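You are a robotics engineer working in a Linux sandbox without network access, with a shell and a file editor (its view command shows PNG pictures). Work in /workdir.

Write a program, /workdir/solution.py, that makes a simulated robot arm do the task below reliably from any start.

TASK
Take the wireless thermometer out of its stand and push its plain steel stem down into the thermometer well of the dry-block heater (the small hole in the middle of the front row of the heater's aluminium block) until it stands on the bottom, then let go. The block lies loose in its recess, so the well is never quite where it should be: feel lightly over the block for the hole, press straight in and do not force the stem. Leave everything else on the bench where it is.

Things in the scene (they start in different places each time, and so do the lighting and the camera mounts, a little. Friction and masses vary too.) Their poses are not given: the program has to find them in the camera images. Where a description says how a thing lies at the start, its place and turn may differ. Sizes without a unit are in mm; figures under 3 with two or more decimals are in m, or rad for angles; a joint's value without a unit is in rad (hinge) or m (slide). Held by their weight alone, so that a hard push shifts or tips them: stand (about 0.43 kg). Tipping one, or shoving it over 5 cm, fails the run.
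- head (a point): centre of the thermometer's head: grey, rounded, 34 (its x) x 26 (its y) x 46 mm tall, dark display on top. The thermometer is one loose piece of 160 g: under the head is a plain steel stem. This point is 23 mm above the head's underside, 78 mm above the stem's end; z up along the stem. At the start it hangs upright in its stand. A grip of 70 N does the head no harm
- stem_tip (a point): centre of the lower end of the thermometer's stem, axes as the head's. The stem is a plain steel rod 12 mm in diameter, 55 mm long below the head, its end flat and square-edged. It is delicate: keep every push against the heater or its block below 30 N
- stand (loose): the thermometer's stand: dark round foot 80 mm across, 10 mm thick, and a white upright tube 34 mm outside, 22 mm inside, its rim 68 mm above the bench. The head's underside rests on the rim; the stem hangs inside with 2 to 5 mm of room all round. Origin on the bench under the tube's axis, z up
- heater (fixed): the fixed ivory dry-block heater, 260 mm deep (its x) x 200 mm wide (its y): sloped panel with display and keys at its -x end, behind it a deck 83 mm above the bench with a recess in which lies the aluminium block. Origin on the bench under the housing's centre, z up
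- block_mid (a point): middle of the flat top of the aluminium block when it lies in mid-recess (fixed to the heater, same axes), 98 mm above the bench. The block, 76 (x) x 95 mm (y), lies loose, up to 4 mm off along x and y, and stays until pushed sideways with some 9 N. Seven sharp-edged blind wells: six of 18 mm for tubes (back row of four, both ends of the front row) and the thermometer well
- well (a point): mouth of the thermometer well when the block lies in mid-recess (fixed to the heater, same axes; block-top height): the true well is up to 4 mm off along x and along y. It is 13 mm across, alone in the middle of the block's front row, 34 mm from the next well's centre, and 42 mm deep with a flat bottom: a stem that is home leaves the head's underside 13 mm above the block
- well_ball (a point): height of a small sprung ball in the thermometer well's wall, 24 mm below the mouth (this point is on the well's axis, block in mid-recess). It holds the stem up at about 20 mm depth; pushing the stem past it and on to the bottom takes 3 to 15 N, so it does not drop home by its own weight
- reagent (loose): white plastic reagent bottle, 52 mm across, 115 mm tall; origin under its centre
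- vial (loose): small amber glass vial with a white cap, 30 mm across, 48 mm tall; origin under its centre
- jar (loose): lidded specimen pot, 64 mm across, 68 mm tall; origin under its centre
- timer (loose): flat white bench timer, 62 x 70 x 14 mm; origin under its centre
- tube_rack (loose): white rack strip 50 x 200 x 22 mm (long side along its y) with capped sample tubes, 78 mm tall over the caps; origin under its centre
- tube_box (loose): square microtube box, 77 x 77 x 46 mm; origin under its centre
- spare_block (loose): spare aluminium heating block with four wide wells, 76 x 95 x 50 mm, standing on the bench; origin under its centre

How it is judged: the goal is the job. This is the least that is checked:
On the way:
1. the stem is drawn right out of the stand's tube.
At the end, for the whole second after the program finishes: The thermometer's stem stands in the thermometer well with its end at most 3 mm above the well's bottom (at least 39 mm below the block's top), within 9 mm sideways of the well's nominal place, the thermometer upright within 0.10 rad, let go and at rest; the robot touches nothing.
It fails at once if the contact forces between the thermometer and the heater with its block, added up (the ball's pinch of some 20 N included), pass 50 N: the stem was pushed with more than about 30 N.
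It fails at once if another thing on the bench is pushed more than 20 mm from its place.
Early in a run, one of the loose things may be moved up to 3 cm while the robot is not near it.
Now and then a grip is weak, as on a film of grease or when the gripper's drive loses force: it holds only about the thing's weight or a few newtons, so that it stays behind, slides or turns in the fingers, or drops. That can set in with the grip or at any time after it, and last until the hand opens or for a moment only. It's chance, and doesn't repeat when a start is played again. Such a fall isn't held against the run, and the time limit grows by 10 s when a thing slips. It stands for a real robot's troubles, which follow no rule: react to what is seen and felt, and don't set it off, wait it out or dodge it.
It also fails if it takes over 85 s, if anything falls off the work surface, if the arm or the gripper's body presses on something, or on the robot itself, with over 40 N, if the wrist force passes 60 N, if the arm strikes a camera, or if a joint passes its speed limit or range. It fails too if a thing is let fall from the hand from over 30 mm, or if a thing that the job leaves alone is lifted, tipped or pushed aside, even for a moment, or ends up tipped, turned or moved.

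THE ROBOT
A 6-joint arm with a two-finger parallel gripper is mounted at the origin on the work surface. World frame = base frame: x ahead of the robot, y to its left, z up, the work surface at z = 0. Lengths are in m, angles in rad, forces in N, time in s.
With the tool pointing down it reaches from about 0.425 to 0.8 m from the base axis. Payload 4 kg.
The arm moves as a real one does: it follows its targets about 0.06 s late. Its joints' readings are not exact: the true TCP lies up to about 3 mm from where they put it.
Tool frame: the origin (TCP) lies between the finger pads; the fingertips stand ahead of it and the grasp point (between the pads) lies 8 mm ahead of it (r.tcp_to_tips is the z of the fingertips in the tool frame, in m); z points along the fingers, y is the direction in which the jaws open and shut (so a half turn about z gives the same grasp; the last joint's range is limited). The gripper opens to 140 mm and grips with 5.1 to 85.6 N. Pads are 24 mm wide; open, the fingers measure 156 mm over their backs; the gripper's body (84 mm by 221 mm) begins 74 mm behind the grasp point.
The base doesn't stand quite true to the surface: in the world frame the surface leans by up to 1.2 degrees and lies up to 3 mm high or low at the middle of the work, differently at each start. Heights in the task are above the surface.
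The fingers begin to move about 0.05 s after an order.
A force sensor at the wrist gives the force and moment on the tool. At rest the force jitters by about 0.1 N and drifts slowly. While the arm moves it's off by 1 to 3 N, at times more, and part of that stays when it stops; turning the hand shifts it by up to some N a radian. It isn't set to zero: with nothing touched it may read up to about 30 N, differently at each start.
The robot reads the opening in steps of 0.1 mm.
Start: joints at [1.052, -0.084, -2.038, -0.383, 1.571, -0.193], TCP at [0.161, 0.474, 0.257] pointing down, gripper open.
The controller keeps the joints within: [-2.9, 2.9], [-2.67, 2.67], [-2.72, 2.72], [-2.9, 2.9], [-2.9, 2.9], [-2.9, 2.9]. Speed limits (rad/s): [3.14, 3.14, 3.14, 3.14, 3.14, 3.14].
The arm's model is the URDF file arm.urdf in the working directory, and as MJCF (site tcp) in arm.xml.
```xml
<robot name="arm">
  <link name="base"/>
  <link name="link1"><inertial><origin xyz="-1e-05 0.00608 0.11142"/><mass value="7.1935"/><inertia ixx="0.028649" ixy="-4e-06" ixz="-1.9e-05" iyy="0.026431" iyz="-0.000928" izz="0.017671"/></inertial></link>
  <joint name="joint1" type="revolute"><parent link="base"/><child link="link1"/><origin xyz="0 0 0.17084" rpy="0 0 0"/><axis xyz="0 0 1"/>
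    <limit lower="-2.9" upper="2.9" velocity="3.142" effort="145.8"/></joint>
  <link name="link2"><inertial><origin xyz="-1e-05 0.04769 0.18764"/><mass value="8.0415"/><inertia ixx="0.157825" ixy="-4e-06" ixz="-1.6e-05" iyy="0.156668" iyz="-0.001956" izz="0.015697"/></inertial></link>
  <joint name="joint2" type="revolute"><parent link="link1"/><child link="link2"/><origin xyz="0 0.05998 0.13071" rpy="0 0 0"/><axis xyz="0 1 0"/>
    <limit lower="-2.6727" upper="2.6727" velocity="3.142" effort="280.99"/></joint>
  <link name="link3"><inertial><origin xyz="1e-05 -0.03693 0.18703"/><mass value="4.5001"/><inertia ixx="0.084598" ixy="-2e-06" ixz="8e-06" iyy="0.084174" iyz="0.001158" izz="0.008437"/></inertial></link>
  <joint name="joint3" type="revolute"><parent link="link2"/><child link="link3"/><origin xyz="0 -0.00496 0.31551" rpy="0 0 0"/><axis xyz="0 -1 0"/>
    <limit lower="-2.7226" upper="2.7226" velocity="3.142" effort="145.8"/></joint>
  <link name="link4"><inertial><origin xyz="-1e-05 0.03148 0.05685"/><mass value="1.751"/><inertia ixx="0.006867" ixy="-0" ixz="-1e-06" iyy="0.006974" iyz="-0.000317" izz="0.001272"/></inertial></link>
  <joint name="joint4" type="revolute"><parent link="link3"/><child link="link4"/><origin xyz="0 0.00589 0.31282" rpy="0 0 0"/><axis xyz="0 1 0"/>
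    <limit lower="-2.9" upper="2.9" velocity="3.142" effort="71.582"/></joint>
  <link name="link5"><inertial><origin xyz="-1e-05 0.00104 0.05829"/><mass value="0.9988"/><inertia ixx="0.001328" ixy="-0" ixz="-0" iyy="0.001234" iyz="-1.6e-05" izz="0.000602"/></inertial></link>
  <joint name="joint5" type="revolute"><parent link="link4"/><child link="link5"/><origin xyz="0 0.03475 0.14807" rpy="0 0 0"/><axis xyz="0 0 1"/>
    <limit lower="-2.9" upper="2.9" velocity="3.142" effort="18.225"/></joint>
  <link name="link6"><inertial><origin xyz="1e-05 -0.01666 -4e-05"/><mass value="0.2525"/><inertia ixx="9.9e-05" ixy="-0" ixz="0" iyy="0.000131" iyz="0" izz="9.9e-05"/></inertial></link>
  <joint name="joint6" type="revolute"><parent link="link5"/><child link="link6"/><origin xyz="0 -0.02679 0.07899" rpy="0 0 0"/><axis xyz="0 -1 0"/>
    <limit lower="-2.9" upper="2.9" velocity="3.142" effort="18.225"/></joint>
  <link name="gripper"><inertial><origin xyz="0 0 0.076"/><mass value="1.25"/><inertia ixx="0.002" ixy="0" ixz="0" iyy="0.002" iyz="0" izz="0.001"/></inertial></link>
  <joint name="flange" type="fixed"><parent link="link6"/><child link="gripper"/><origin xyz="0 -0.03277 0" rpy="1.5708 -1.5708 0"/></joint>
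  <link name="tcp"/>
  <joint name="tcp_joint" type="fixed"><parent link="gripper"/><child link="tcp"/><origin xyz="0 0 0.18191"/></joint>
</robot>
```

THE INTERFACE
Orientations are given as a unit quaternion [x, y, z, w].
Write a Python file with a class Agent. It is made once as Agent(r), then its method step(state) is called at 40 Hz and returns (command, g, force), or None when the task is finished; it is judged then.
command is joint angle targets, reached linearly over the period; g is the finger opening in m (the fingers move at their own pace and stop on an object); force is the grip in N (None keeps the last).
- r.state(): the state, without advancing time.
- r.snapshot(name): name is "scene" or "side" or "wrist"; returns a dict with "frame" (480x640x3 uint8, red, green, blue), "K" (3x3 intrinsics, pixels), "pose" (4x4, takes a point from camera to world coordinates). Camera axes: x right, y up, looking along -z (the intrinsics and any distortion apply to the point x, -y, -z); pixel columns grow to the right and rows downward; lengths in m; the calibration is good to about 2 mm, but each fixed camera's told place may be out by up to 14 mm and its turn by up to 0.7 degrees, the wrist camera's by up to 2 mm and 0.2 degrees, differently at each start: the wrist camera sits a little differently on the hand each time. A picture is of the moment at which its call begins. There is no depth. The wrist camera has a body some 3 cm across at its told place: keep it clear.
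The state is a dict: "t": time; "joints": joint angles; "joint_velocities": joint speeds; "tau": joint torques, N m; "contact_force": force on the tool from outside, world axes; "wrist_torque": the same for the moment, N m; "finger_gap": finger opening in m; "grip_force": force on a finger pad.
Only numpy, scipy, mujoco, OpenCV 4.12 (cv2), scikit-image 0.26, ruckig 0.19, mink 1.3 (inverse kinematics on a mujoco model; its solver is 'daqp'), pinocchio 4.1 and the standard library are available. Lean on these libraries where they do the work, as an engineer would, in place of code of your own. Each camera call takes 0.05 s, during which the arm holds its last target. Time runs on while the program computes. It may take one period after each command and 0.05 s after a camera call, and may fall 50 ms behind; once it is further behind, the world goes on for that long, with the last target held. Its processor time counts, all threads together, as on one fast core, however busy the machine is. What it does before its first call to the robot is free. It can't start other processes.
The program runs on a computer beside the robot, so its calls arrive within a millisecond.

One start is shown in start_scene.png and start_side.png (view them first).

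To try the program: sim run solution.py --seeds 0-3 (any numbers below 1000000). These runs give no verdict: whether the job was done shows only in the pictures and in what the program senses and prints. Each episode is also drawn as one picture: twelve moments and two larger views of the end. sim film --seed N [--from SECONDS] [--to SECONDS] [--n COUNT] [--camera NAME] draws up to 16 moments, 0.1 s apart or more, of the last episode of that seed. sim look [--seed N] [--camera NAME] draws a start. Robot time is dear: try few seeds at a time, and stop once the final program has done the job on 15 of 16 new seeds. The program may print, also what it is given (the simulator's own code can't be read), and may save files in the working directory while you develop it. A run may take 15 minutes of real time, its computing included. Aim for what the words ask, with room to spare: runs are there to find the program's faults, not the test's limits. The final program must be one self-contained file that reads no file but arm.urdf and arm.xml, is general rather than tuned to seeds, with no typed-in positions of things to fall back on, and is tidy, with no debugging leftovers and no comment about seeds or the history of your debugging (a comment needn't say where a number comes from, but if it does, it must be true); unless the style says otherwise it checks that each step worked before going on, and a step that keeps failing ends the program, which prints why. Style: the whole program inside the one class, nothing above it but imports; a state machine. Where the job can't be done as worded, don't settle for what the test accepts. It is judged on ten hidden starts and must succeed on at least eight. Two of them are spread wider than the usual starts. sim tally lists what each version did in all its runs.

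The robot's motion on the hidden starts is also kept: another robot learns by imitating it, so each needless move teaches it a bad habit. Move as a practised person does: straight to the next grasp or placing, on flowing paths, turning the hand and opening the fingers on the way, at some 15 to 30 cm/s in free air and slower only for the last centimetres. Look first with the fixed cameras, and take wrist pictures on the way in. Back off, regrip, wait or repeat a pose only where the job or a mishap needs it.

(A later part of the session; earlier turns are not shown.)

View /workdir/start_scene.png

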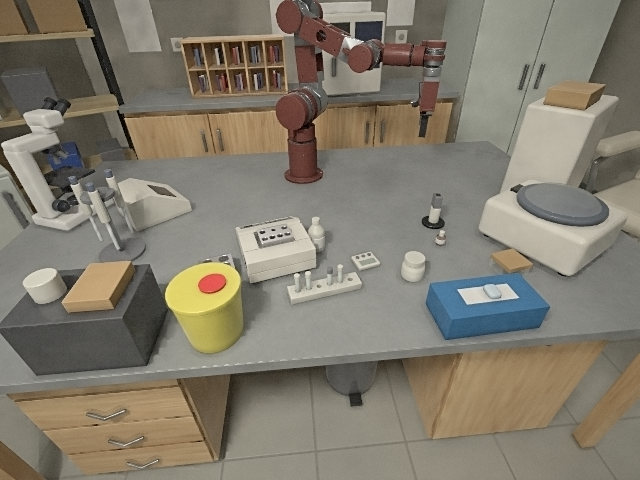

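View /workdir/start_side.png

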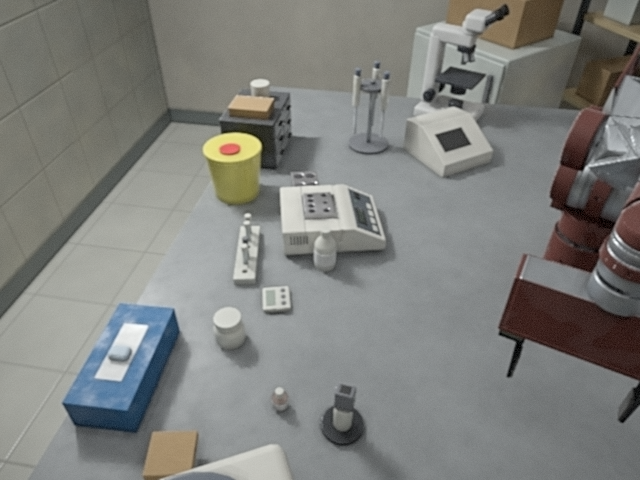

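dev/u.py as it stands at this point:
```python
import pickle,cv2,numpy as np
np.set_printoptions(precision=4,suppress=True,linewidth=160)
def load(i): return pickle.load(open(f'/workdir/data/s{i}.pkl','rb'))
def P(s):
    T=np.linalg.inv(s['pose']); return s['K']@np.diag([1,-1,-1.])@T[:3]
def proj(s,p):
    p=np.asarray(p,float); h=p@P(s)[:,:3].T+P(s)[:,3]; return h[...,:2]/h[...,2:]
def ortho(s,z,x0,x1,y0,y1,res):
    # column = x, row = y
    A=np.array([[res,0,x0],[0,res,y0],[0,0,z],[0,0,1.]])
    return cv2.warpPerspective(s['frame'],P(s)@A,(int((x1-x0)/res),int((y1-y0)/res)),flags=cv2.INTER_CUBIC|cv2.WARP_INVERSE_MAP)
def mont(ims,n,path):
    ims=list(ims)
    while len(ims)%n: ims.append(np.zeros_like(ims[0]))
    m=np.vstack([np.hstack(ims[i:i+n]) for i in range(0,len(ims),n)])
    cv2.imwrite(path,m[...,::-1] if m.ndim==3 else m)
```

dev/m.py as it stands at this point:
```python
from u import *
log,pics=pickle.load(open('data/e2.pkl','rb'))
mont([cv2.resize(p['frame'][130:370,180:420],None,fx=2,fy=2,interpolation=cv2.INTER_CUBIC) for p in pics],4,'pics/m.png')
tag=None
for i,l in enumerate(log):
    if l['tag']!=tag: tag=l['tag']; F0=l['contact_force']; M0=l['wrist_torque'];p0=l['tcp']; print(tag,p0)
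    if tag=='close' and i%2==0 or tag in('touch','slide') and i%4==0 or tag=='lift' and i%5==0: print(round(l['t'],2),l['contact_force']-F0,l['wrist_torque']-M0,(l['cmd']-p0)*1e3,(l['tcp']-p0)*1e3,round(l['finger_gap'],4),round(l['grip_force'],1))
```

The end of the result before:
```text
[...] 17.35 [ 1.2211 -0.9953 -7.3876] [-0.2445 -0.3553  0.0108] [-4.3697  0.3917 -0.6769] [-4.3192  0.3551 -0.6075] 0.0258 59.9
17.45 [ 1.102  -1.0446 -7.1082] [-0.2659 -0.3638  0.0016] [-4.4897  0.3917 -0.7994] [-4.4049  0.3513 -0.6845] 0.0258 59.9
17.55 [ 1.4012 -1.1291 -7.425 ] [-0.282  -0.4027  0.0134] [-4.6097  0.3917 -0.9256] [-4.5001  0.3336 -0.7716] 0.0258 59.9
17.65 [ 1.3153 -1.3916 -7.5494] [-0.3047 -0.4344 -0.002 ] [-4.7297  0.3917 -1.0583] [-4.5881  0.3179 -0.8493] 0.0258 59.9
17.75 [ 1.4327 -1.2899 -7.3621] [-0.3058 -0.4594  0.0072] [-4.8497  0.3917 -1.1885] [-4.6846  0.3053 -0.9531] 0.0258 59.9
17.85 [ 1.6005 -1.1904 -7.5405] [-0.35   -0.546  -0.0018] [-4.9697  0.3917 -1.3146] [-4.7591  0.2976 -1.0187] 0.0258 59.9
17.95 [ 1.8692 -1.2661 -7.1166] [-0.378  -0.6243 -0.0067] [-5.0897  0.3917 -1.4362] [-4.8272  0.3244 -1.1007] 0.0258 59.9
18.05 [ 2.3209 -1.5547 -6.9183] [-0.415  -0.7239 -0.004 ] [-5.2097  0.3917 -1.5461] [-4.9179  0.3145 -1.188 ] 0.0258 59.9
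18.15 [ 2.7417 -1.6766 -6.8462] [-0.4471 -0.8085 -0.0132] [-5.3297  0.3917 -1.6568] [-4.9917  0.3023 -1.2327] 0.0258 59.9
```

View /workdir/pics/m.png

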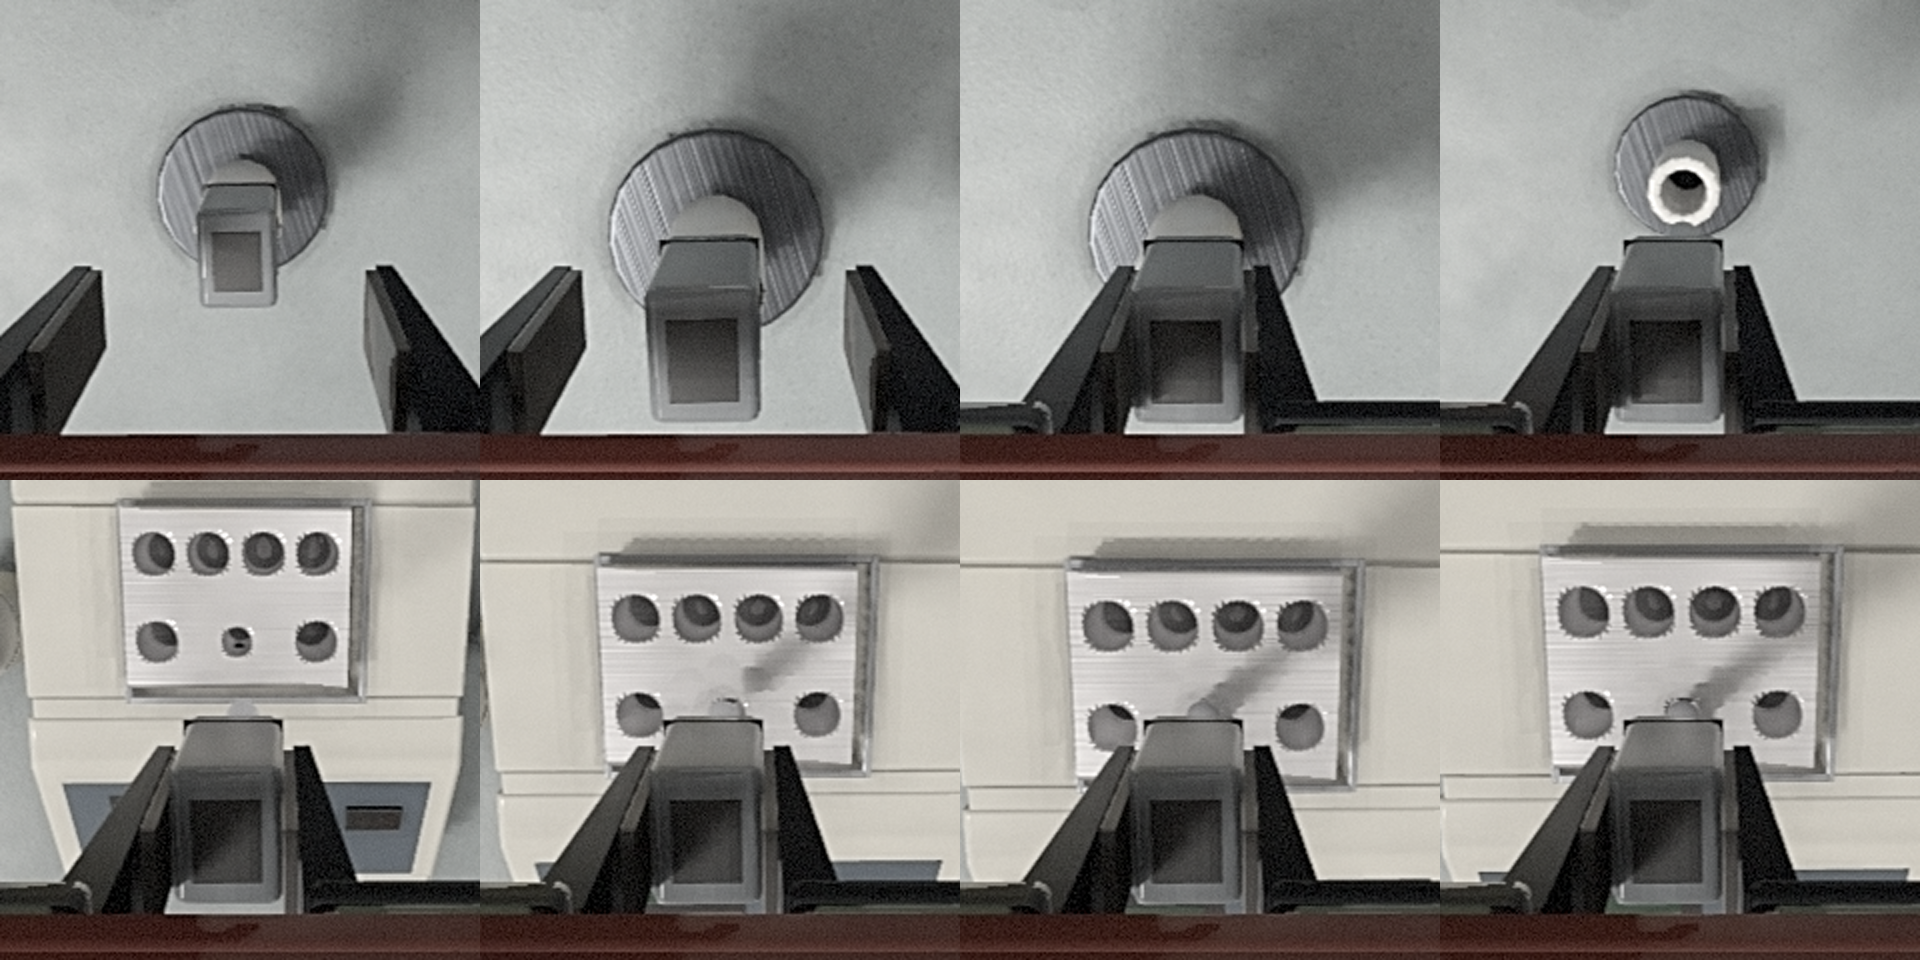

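```bash
cd /workdir; cat > dev/m.py <<'E'
from u import *
log,pics=pickle.load(open('data/e2.pkl','rb'))
g=lambda im:np.clip((im/255.)**0.7*280,0,255).astype(np.uint8)
mont([g(cv2.resize(pics[i]['frame'][215:355,260:340],None,fx=6,fy=6,interpolation=cv2.INTER_CUBIC)) for i in (1,3,4,5)],4,'pics/m.png')
E
python dev/m.py
```

View /workdir/pics/m.png

View /workdir/pics/film_16_0.png

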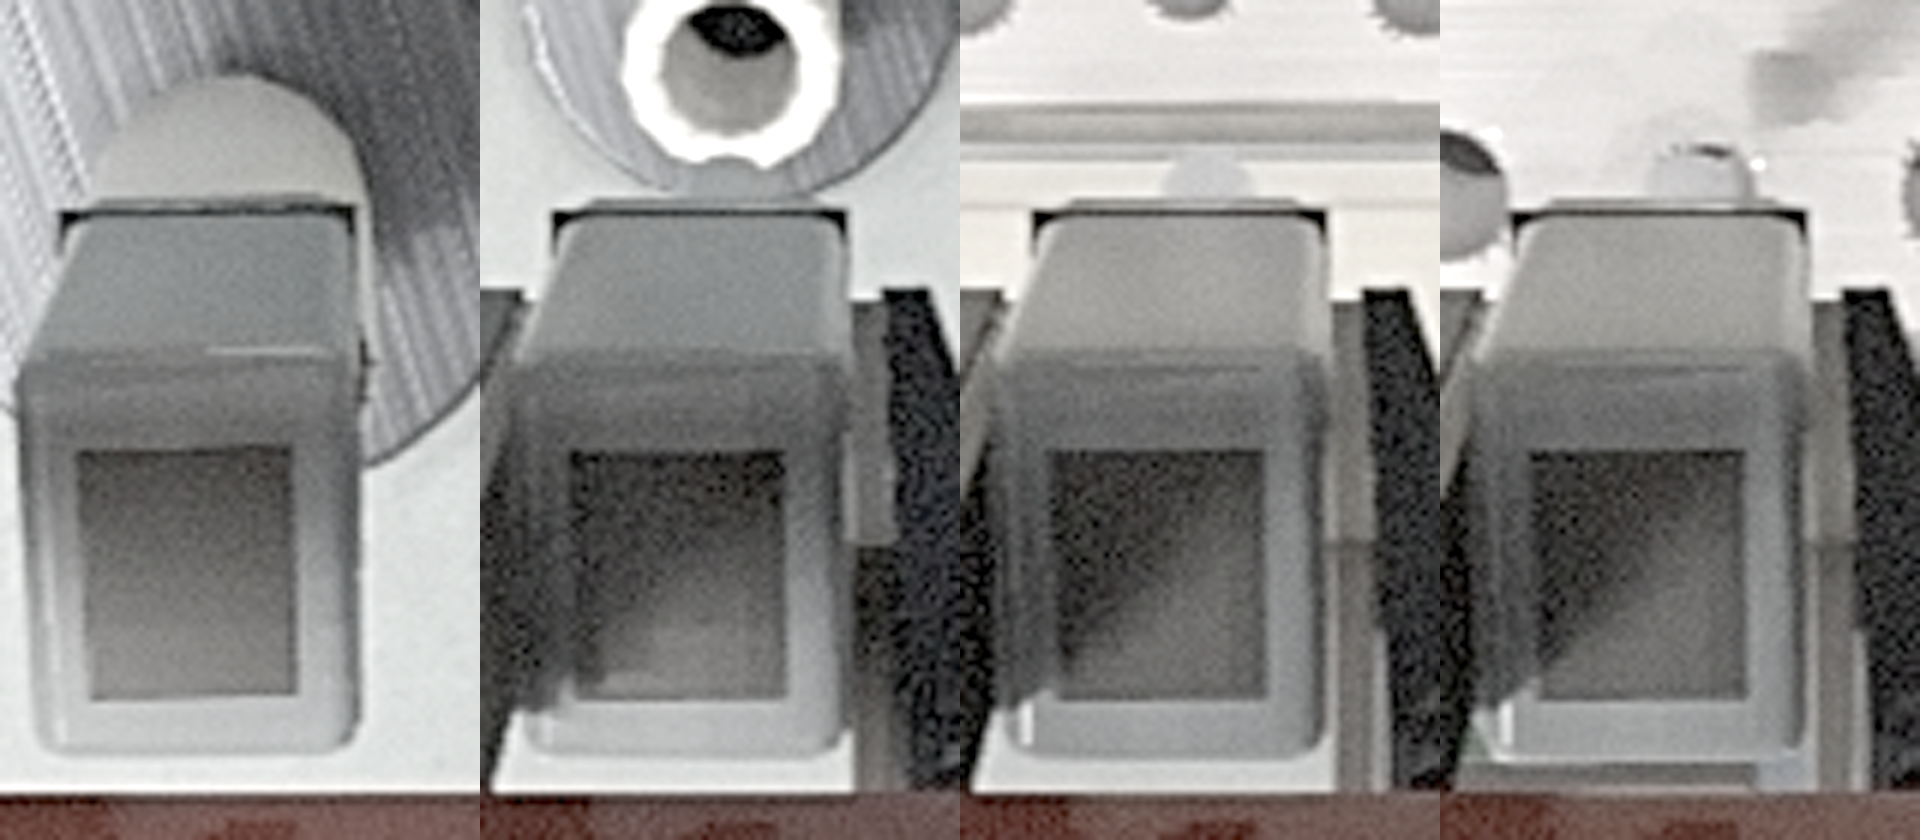

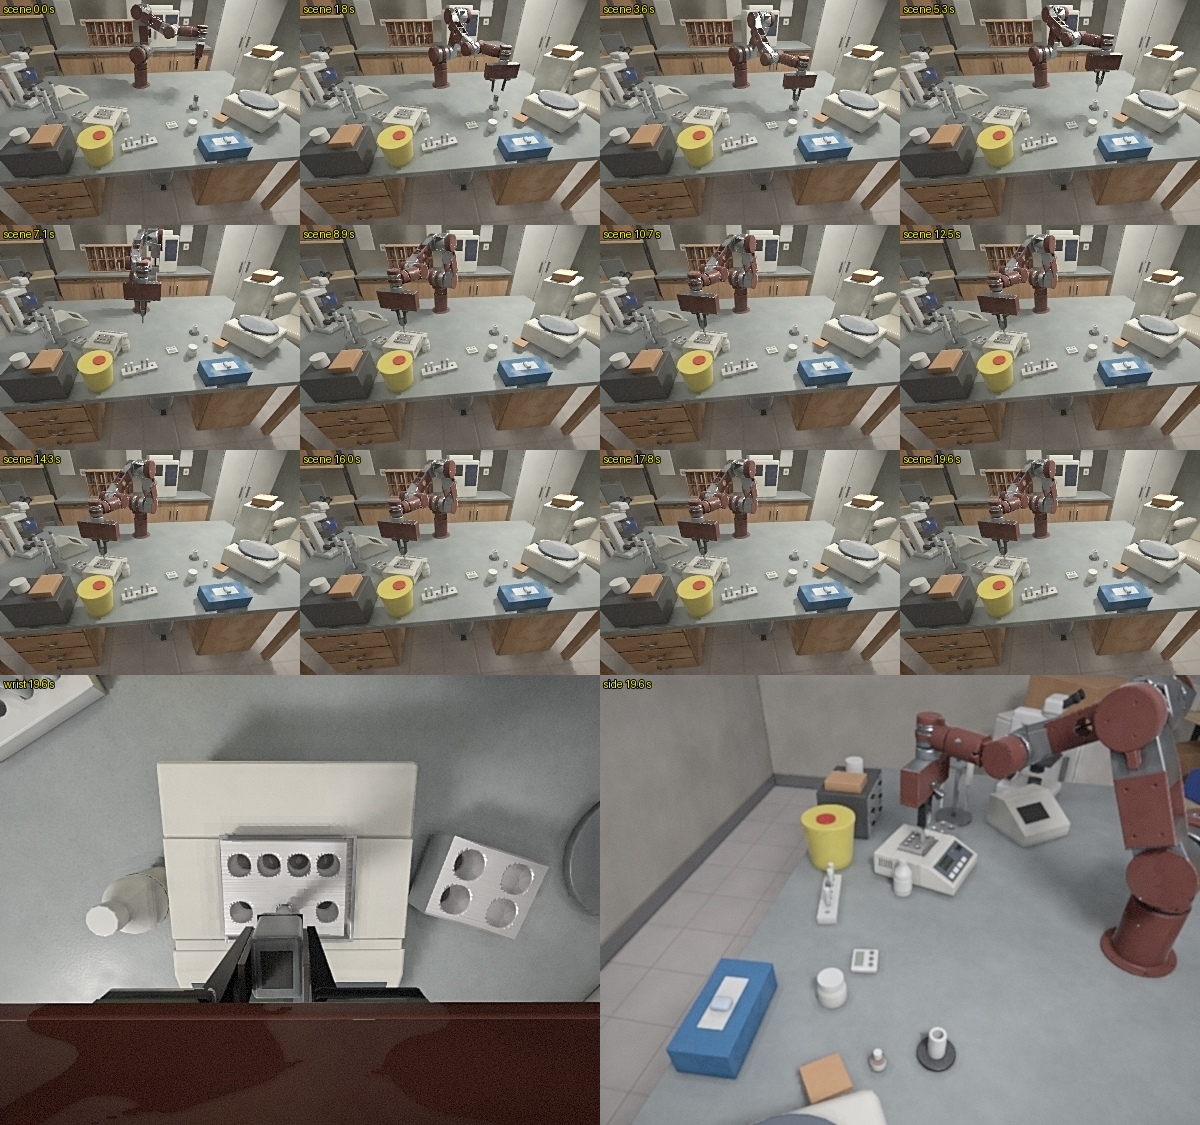

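```bash
cd /workdir; cat > dev/cal.py <<'E'
from u import *
from scipy.optimize import least_squares
from scipy.spatial.transform import Rotation as Rot
def edges(s,p,n,pol,reach):
    g=cv2.cvtColor(s['frame'],cv2.COLOR_RGB2GRAY).astype(np.float32)
    uv,t=proj(s,p),None
    tt=np.cross([0,0,1],n); t=proj(s,p+1e-4*tt)-uv; t/=np.linalg.norm(t,axis=1,keepdims=True)
    nn=np.c_[t[:,1],-t[:,0]]; nn*=np.sign(((proj(s,p+1e-4*n)-uv)*nn).sum(1))[:,None]
    o=np.arange(-reach-.5,reach+.51,.25)
    pr=0
    for a in (-1,0,1):
        m=(uv[:,None]+o[None,:,None]*nn[:,None]+a*t[:,None]).astype(np.float32)
        pr=pr+cv2.remap(g,m[...,0],m[...,1],cv2.INTER_CUBIC)/3
    d=(pr[:,4:]-pr[:,:-4])*pol; k=d[:,1:-1].argmax(1)+1; i=np.arange(len(k))
    a,b,c=d[i,k-1],d[i,k],d[i,k+1]; off=o[k+2]+.25*np.clip(.5*(a-c)/(a-2*b+c-1e-9),-1,1)
    return uv+off[:,None]*nn,nn,b
def circ(c,r,n=32):
    a=np.arange(n)*2*np.pi/n; N=np.c_[np.cos(a),np.sin(a),0*a]; return np.r_[c,0]+r*N,N
if __name__=='__main__':
    p1=pickle.load(open('data/e1.pkl','rb'))[1]; p2=pickle.load(open('data/e2.pkl','rb'))[1]
    H=np.array([[0,0],[0,34],[0,-34],[38,33],[38,11],[38,-11],[38,-33]])*1e-3; r=[.0065]+[.009]*6
    R=Rot.from_euler('z',-0.28).as_matrix()
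    views=p1[4:7]+[p2[4]]
    C=np.array([np.r_[R[:2,:2]@h+[0.5885,-0.263],0.096,rr] for h,rr in zip(H,r)])
    for it,reach in enumerate((3,2,1.5)):
      for j in range(7):
        def pts(x): p,N=circ(x[:2],x[3]); p[:,2]=x[2]; return p,N
        E=[edges(s,*pts(C[j]),1,reach) for s in views]
        f=lambda x:np.concatenate([((proj(s,pts(x)[0])-e[0])*e[1]).sum(1) for s,e in zip(views,E)])
        o=least_squares(f,C[j],loss='soft_l1',f_scale=.3,x_scale=1e-3); C[j]=o.x
        if it==2: print(o.x*1e3,np.std(o.fun))
    d=C[1,:2]-C[2,:2]; yaw=np.arctan2(-d[0],d[1]); R=Rot.from_euler('z',yaw).as_matrix(); print(yaw); print((C[:,:3]-C[0,:3])@R*1e3)
    # display
    views=p1[1:4]+p2[:2]
    def pts(x):
        u=np.linspace(-.75,.75,8); P=[];N=[]
        for sg in (1,-1):
            P+=[(sg*x[4],v*x[5],0) for v in u]+[(v*x[4],sg*x[5],0) for v in u]; N+=[(sg,0,0)]*8+[(0,sg,0)]*8
        R=Rot.from_euler('z',x[3]).as_matrix(); return np.array(P)@R.T+x[:3],np.array(N)@R.T
    x=np.array([.4678,.3856,.119,.07,.010,.008])
    for reach in (3,2,1.5):
        E=[edges(s,*pts(x),1,reach) for s in views]
        f=lambda x:np.concatenate([((proj(s,pts(x)[0])-e[0])*e[1]).sum(1) for s,e in zip(views,E)])
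        o=least_squares(f,x,loss='soft_l1',f_scale=.3,x_scale=1e-3); x=o.x; print(x*1e3,np.std(o.fun))
    print(o.fun.reshape(5,4,8).mean(2))
    def pts(x): p,N=circ(x[:2],x[3],48); p[:,2]=x[2]; return p,N
    x=np.array([.467,.388,.015,.04]); views=p1[1:4]+p2[:1]+p2[3:4]
    for reach in (5,3,2):
        E=[edges(s,*pts(x),1,reach) for s in views]
        f=lambda x:np.concatenate([((proj(s,pts(x)[0])-e[0])*e[1]).sum(1) for s,e in zip(views,E)])
        o=least_squares(f,x,loss='cauchy',f_scale=.3,x_scale=1e-3); x=o.x; print(x*1e3,np.std(o.fun))
    for i in (3,4,5):
        print(cv2.cvtColor(p2[i]['frame'],cv2.COLOR_RGB2GRAY)[236:255,295:305].mean(1).round())
    print(cv2.cvtColor(p2[4]['frame'],cv2.COLOR_RGB2GRAY)[246:258,268:282])
    print(cv2.cvtColor(p2[4]['frame'],cv2.COLOR_RGB2GRAY)[246:258,312:326])
E
python dev/cal.py
```

```text
[ 588.2788 -262.8176   95.5506    6.4004] 0.6193839865079767
[ 597.7196 -230.0956   95.9472    8.9736] 0.5957466665671199
[ 578.7987 -295.5302   94.978     8.8317] 0.6428936835846965
[ 633.3243 -240.2763   95.4902    8.9361] 0.6316012433419578
[ 627.0286 -261.9891   95.2117    8.9097] 0.6266133650762625
[ 620.4937 -284.2107   94.357     8.9675] 0.620654516417449
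[ 614.3197 -305.9189   94.3515    8.8733] 0.6463327251673758
-0.2814805340088343
[[  0.       0.       0.    ]
 [ -0.0202  34.0567   0.3966]
 [ -0.0202 -34.0587  -0.5726]
 [ 37.0112  34.1668  -0.0603]
 [ 36.9947  11.5597  -0.3389]
 [ 36.8896 -11.6027  -1.1936]
 [ 36.9886 -34.1715  -1.199 ]]
[469.0418 386.1473 120.5271  80.7845   9.9754   7.8154] 0.6344784364047323
[469.0357 386.1613 120.5094  79.5291   9.9778   7.8214] 0.631663211590501
[469.0391 386.1631 120.5178  79.6218   9.9789   7.8191] 0.5918793712244154
[[ 0.0214 -1.5003  0.3282  1.4974]
 [-0.1751 -0.1941  0.2713  0.3456]
 [-0.2945  0.1788  0.1508  0.0409]
 [ 0.1987  0.003  -0.1823 -0.0602]
 [ 0.1849  0.384  -0.515  -0.9777]]
[466.8346 389.5606  13.0821  39.7202] 1.9960220674000178
[466.8914 389.5513  13.3077  39.6598] 1.4497383646504436
[466.78   389.6946  13.1023  39.767 ] 0.8594266934867563
[136. 178. 225. 242. 232. 148. 108. 114. 120. 122. 122. 120. 104. 105.  34.  89. 104. 101.  99.]
[127. 115. 117. 161. 158. 161. 165. 163. 163. 162. 163. 157. 127. 131.  41. 108. 121. 119. 119.]
[176. 177. 175. 142. 134. 157. 159. 160. 161. 163. 163. 159. 133. 135.  42. 112. 124. 120. 120.]
[[191 193 190 193 191 190 194 191 192 191 195 196 200 198]
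 [195 193 193 194 197 195 197 200 198 197 202 201 200 202]
 [184 185 187 191 195 196 200 200 199 184 143 104 106 102]
 [168 174 174 172 161 164 173 170 149 122  97  91  94  96]
 [192 195 194 149  31  20  30  33  36  33  30  42  37  30]
 [203 209 203 153  25   0   0  25  57  77  86  97 103  99]
 [203 208 212 169  26  18  94 133 134 118 112 115 111 114]
 [202 210 210 168  38 100 169 153 126 115 108 112 110 112]
 [201 202 209 163  59 137 164 141 118 113 110 116 112 113]
 [205 211 210 162 105 164 159 131 109 114 108 111 113 112]
 [203 207 208 159 112 162 146 115 109 110 119 116 114 111]
 [208 206 206 171 129 160 136 117 118 117 115 116 116 116]]
[[198 196 198 198 197 198 195 194 196 193 193 191 191 190]
 [188 188 186 193 201 206 201 199 197 197 193 187 189 190]
 [105 109 106 122 167 198 199 194 190 187 183 180 173 175]
 [107 108 109  98  96 111 126 131 132 156 181 179 172 173]
 [ 35  31  25  29  11   0   1   2  19 133 199 199 196 194]
 [ 98  97  95  94  71  50  18   0   1 144 211 210 201 198]
 [117 111 116 118 127 130 113  53   7 142 209 208 203 199]
 [111 119 110 114 116 130 145 112  27 140 210 212 201 199]
 [115 110 110 105 115 122 139 122  68 137 203 203 202 196]
 [113 112 110 115 110 127 144 137  90 130 204 208 200 196]
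 [113 113 110 111 114 122 138 149 127 146 204 209 204 198]
 [114 111 112 114 110 124 138 149 128 147 200 207 203 199]]
```

```bash
cd /workdir; cat > dev/m.py <<'E'
from u import *
p1=pickle.load(open('data/e1.pkl','rb'))[1]; s=p1[5]
c,n=np.cos(-.2815),np.sin(-.2815); ims=[]
for z in (0.0955,0.0805,0.04):
    res=.0005;x0=-.16;y0=-.15
    A=np.array([[c,-n,0,.5883],[n,c,0,-.2628],[0,0,1,0],[0,0,0,1]])@np.array([[res,0,x0],[0,res,y0],[0,0,z],[0,0,1.]])
    im=cv2.warpPerspective(s['frame'],P(s)@A,(640,600),flags=cv2.INTER_CUBIC|cv2.WARP_INVERSE_MAP)
    for k in range(20,640,100): im[::4,k]=(255,0,0)
    for k in range(0,600,100): im[k,::4]=(255,0,0)
    ims.append(im)
mont(ims,3,'pics/m.png')
E
python dev/m.py
```

View /workdir/pics/m.png

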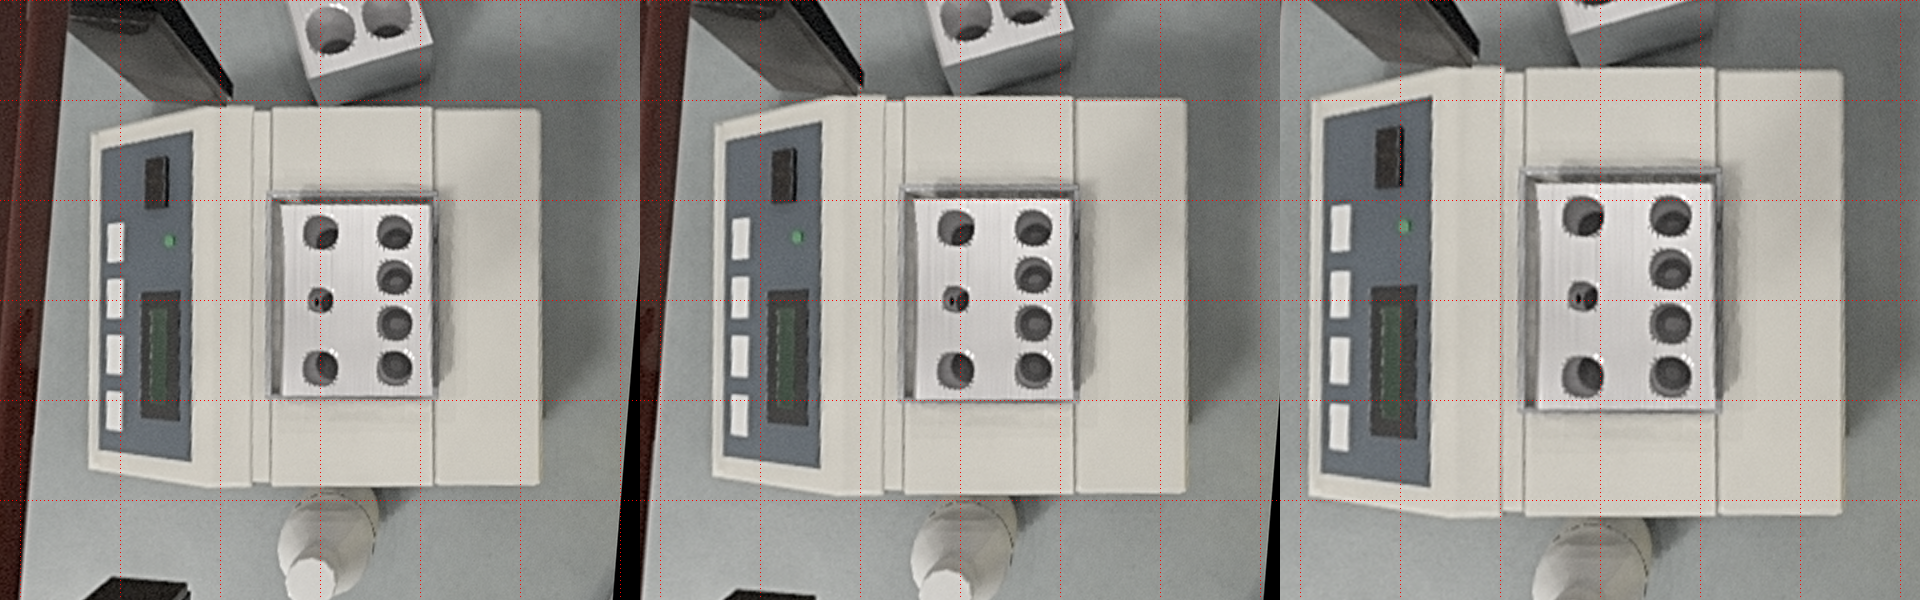

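```bash
cd /workdir; cat > dev/co.py <<'E'
from u import *
import time
cv2.setNumThreads(1)
def gray(s): return np.log(cv2.cvtColor(s['frame'],cv2.COLOR_RGB2GRAY).astype(np.float32)+20)
def plan(s,z,c,n,res):
    A=np.array([[res,0,c[0]-n[0]*res],[0,res,c[1]-n[1]*res],[0,0,z],[0,0,1.]])
    return cv2.warpPerspective(s['g'],P(s)@A,(2*n[0]+1,2*n[1]+1),flags=cv2.INTER_LINEAR|cv2.WARP_INVERSE_MAP,borderMode=cv2.BORDER_REPLICATE)
def stand(s):
    res=.005;c=(.55,0);n=(80,140)
    def ring(im,r):
        a=np.arange(12)*np.pi/6
        return np.sort([np.roll(im,(round(r/res*np.sin(t)),round(r/res*np.cos(t))),(0,1)) for t in a],0)
    f=plan(s,.008,c,n,res); foot=ring(f,.03)[7]; bench=ring(f,.056)[4]
    tube=plan(s,.035,c,n,res); head=plan(s,.088,c,n,res)
    return np.clip(np.minimum(np.minimum(bench-foot,tube-foot),2*(tube-head)),0,.6)
def heater(s):
    res=.006;c=(.55,0);n=(80,130)
    im=plan(s,.09,c,n,res)
    rough=cv2.GaussianBlur(np.abs(cv2.Laplacian(im,-1)),(0,0),1.)
    y,x=np.mgrid[-18:19,-18:19]*res; best=[]
    for a in np.arange(24)*np.pi/12:
        u,v=x*np.cos(a)+y*np.sin(a),y*np.cos(a)-x*np.sin(a)
        block=(abs(u)<.036)&(abs(v)<.045)
        deck=(u>-.05)&(u<.088)&(abs(v)<.09)&((abs(u)>.052)|(abs(v)>.062))
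        k=lambda m:(m/m.sum()).astype(np.float32)
        d=cv2.filter2D(im,-1,k(deck)); sd=np.sqrt(np.maximum(cv2.filter2D(im*im,-1,k(deck))-d*d,0))
        best.append(np.minimum(d-np.median(im)-2*sd, cv2.filter2D(rough,-1,k(block)-k(deck))))
    best=np.array(best); return np.clip(best.max(0),0,None),best.argmax(0)
if __name__=='__main__':
  ims=[]
  for i in range(12):
    d=load(i); out=[]
    for cam in ('side','scene'):
        s=d[cam]; s['g']=gray(s); t=time.process_time(); S=stand(s); t1=time.process_time()-t
        k=np.unravel_index(S.argmax(),S.shape); S2=S.copy(); cv2.circle(S2,(int(k[1]),int(k[0])),10,0,-1); k2=np.unravel_index(S2.argmax(),S.shape)
        t=time.process_time(); H,Y=heater(s); t2=time.process_time()-t
        h=np.unravel_index(H.argmax(),H.shape); H2=H.copy(); cv2.circle(H2,(int(h[1]),int(h[0])),10,0,-1); h2=np.unravel_index(H2.argmax(),H.shape)
        print(i,cam,'stand %.3f %.3f  %.2f | %.2f (%.2f %.2f)'%(.55+(k[1]-80)*.005,(k[0]-140)*.005,S.max(),S2.max(),.55+(k2[1]-80)*.005,(k2[0]-140)*.005),'heater %.3f %.3f %d  %.2f | %.2f (%.2f %.2f)'%(.55+(h[1]-80)*.006,(h[0]-130)*.006,Y[h]*15,H.max(),H2.max(),.55+(h2[1]-80)*.006,(h2[0]-130)*.006),'%.3f %.3f'%(t1,t2))
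E
python dev/co.py
```

```text
0 side stand 0.460 0.405  0.47 | 0.43 (0.51 -0.35) heater 0.256 -0.552 285  0.15 | 0.12 (0.60 -0.23) 0.021 1.238
0 scene stand 0.905 0.420  0.57 | 0.33 (0.69 -0.31) heater 0.406 0.444 105  0.16 | 0.15 (0.59 -0.27) 0.013 1.043
1 side stand 0.595 0.275  0.43 | 0.36 (0.65 -0.29) heater 0.622 -0.108 105  0.16 | 0.14 (0.13 0.30) 0.017 1.313
1 scene stand 0.720 -0.305  0.34 | 0.31 (0.84 0.01) heater 0.664 -0.132 15  0.30 | 0.11 (0.82 0.13) 0.019 1.140
2 side stand 0.465 0.305  0.60 | 0.31 (0.55 -0.42) heater 0.280 -0.504 45  0.17 | 0.16 (0.53 -0.23) 0.013 0.987
2 scene stand 0.485 0.280  0.60 | 0.33 (0.93 0.39) heater 0.568 -0.246 0  0.24 | 0.11 (0.90 0.61) 0.013 0.984
3 side stand 0.505 0.185  0.60 | 0.30 (0.53 -0.38) heater 0.280 -0.522 285  0.14 | 0.14 (0.29 -0.46) 0.012 1.003
3 scene stand 0.500 0.175  0.60 | 0.60 (0.92 0.40) heater 0.508 -0.240 345  0.27 | 0.11 (0.98 0.53) 0.012 0.999
4 side stand 0.505 0.160  0.52 | 0.25 (0.57 -0.28) heater 0.550 -0.132 255  0.17 | 0.10 (0.07 0.00) 0.013 0.999
4 scene stand 0.910 0.400  0.59 | 0.41 (0.74 -0.65) heater 0.538 -0.144 345  0.31 | 0.20 (0.17 -0.78) 0.013 0.996
5 side stand 0.540 0.210  0.60 | 0.34 (0.53 -0.34) heater 0.526 -0.180 0  0.17 | 0.14 (0.26 -0.55) 0.013 0.996
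5 scene stand 0.545 0.200  0.60 | 0.60 (0.92 0.39) heater 0.538 -0.210 0  0.26 | 0.10 (0.68 0.34) 0.016 1.047
6 side stand 0.575 0.355  0.48 | 0.36 (0.16 -0.68) heater 0.508 -0.084 0  0.17 | 0.13 (0.24 -0.60) 0.014 1.045
6 scene stand 0.925 0.415  0.40 | 0.39 (0.59 0.35) heater 0.526 -0.090 0  0.21 | 0.04 (0.30 0.76) 0.015 1.055
7 side stand 0.460 0.380  0.54 | 0.26 (0.47 -0.18) heater 0.592 -0.060 0  0.16 | 0.13 (0.29 -0.49) 0.014 1.056
7 scene stand 0.450 0.380  0.60 | 0.36 (0.69 -0.29) heater 0.592 -0.060 0  0.21 | 0.18 (0.55 0.77) 0.015 1.043
8 side stand 0.925 0.230  0.20 | 0.20 (0.92 -0.42) heater 0.070 0.000 270  0.18 | 0.16 (0.51 -0.09) 0.015 1.069
8 scene stand 0.485 0.240  0.60 | 0.25 (0.82 -0.24) heater 0.550 -0.066 0  0.19 | 0.15 (0.61 -0.26) 0.018 1.096
9 side stand 0.445 0.375  0.39 | 0.24 (0.56 -0.35) heater 0.544 -0.180 15  0.13 | 0.12 (0.27 -0.54) 0.016 1.031
9 scene stand 0.920 0.415  0.55 | 0.49 (0.46 0.35) heater 0.544 -0.222 15  0.24 | 0.12 (0.44 0.38) 0.014 1.016
10 side stand 0.445 -0.235  0.30 | 0.26 (0.49 0.30) heater 0.250 -0.780 180  0.12 | 0.12 (0.12 0.32) 0.014 1.047
10 scene stand 0.925 0.425  0.44 | 0.32 (0.71 -0.29) heater 0.580 -0.132 0  0.17 | 0.14 (0.37 0.77) 0.014 1.020
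11 side stand 0.540 0.285  0.35 | 0.29 (0.41 -0.38) heater 0.436 -0.222 255  0.18 | 0.14 (0.07 -0.03) 0.014 1.031
11 scene stand 0.535 0.255  0.60 | 0.55 (0.92 0.38) heater 0.436 -0.222 345  0.30 | 0.12 (0.23 -0.60) 0.014 1.329
```

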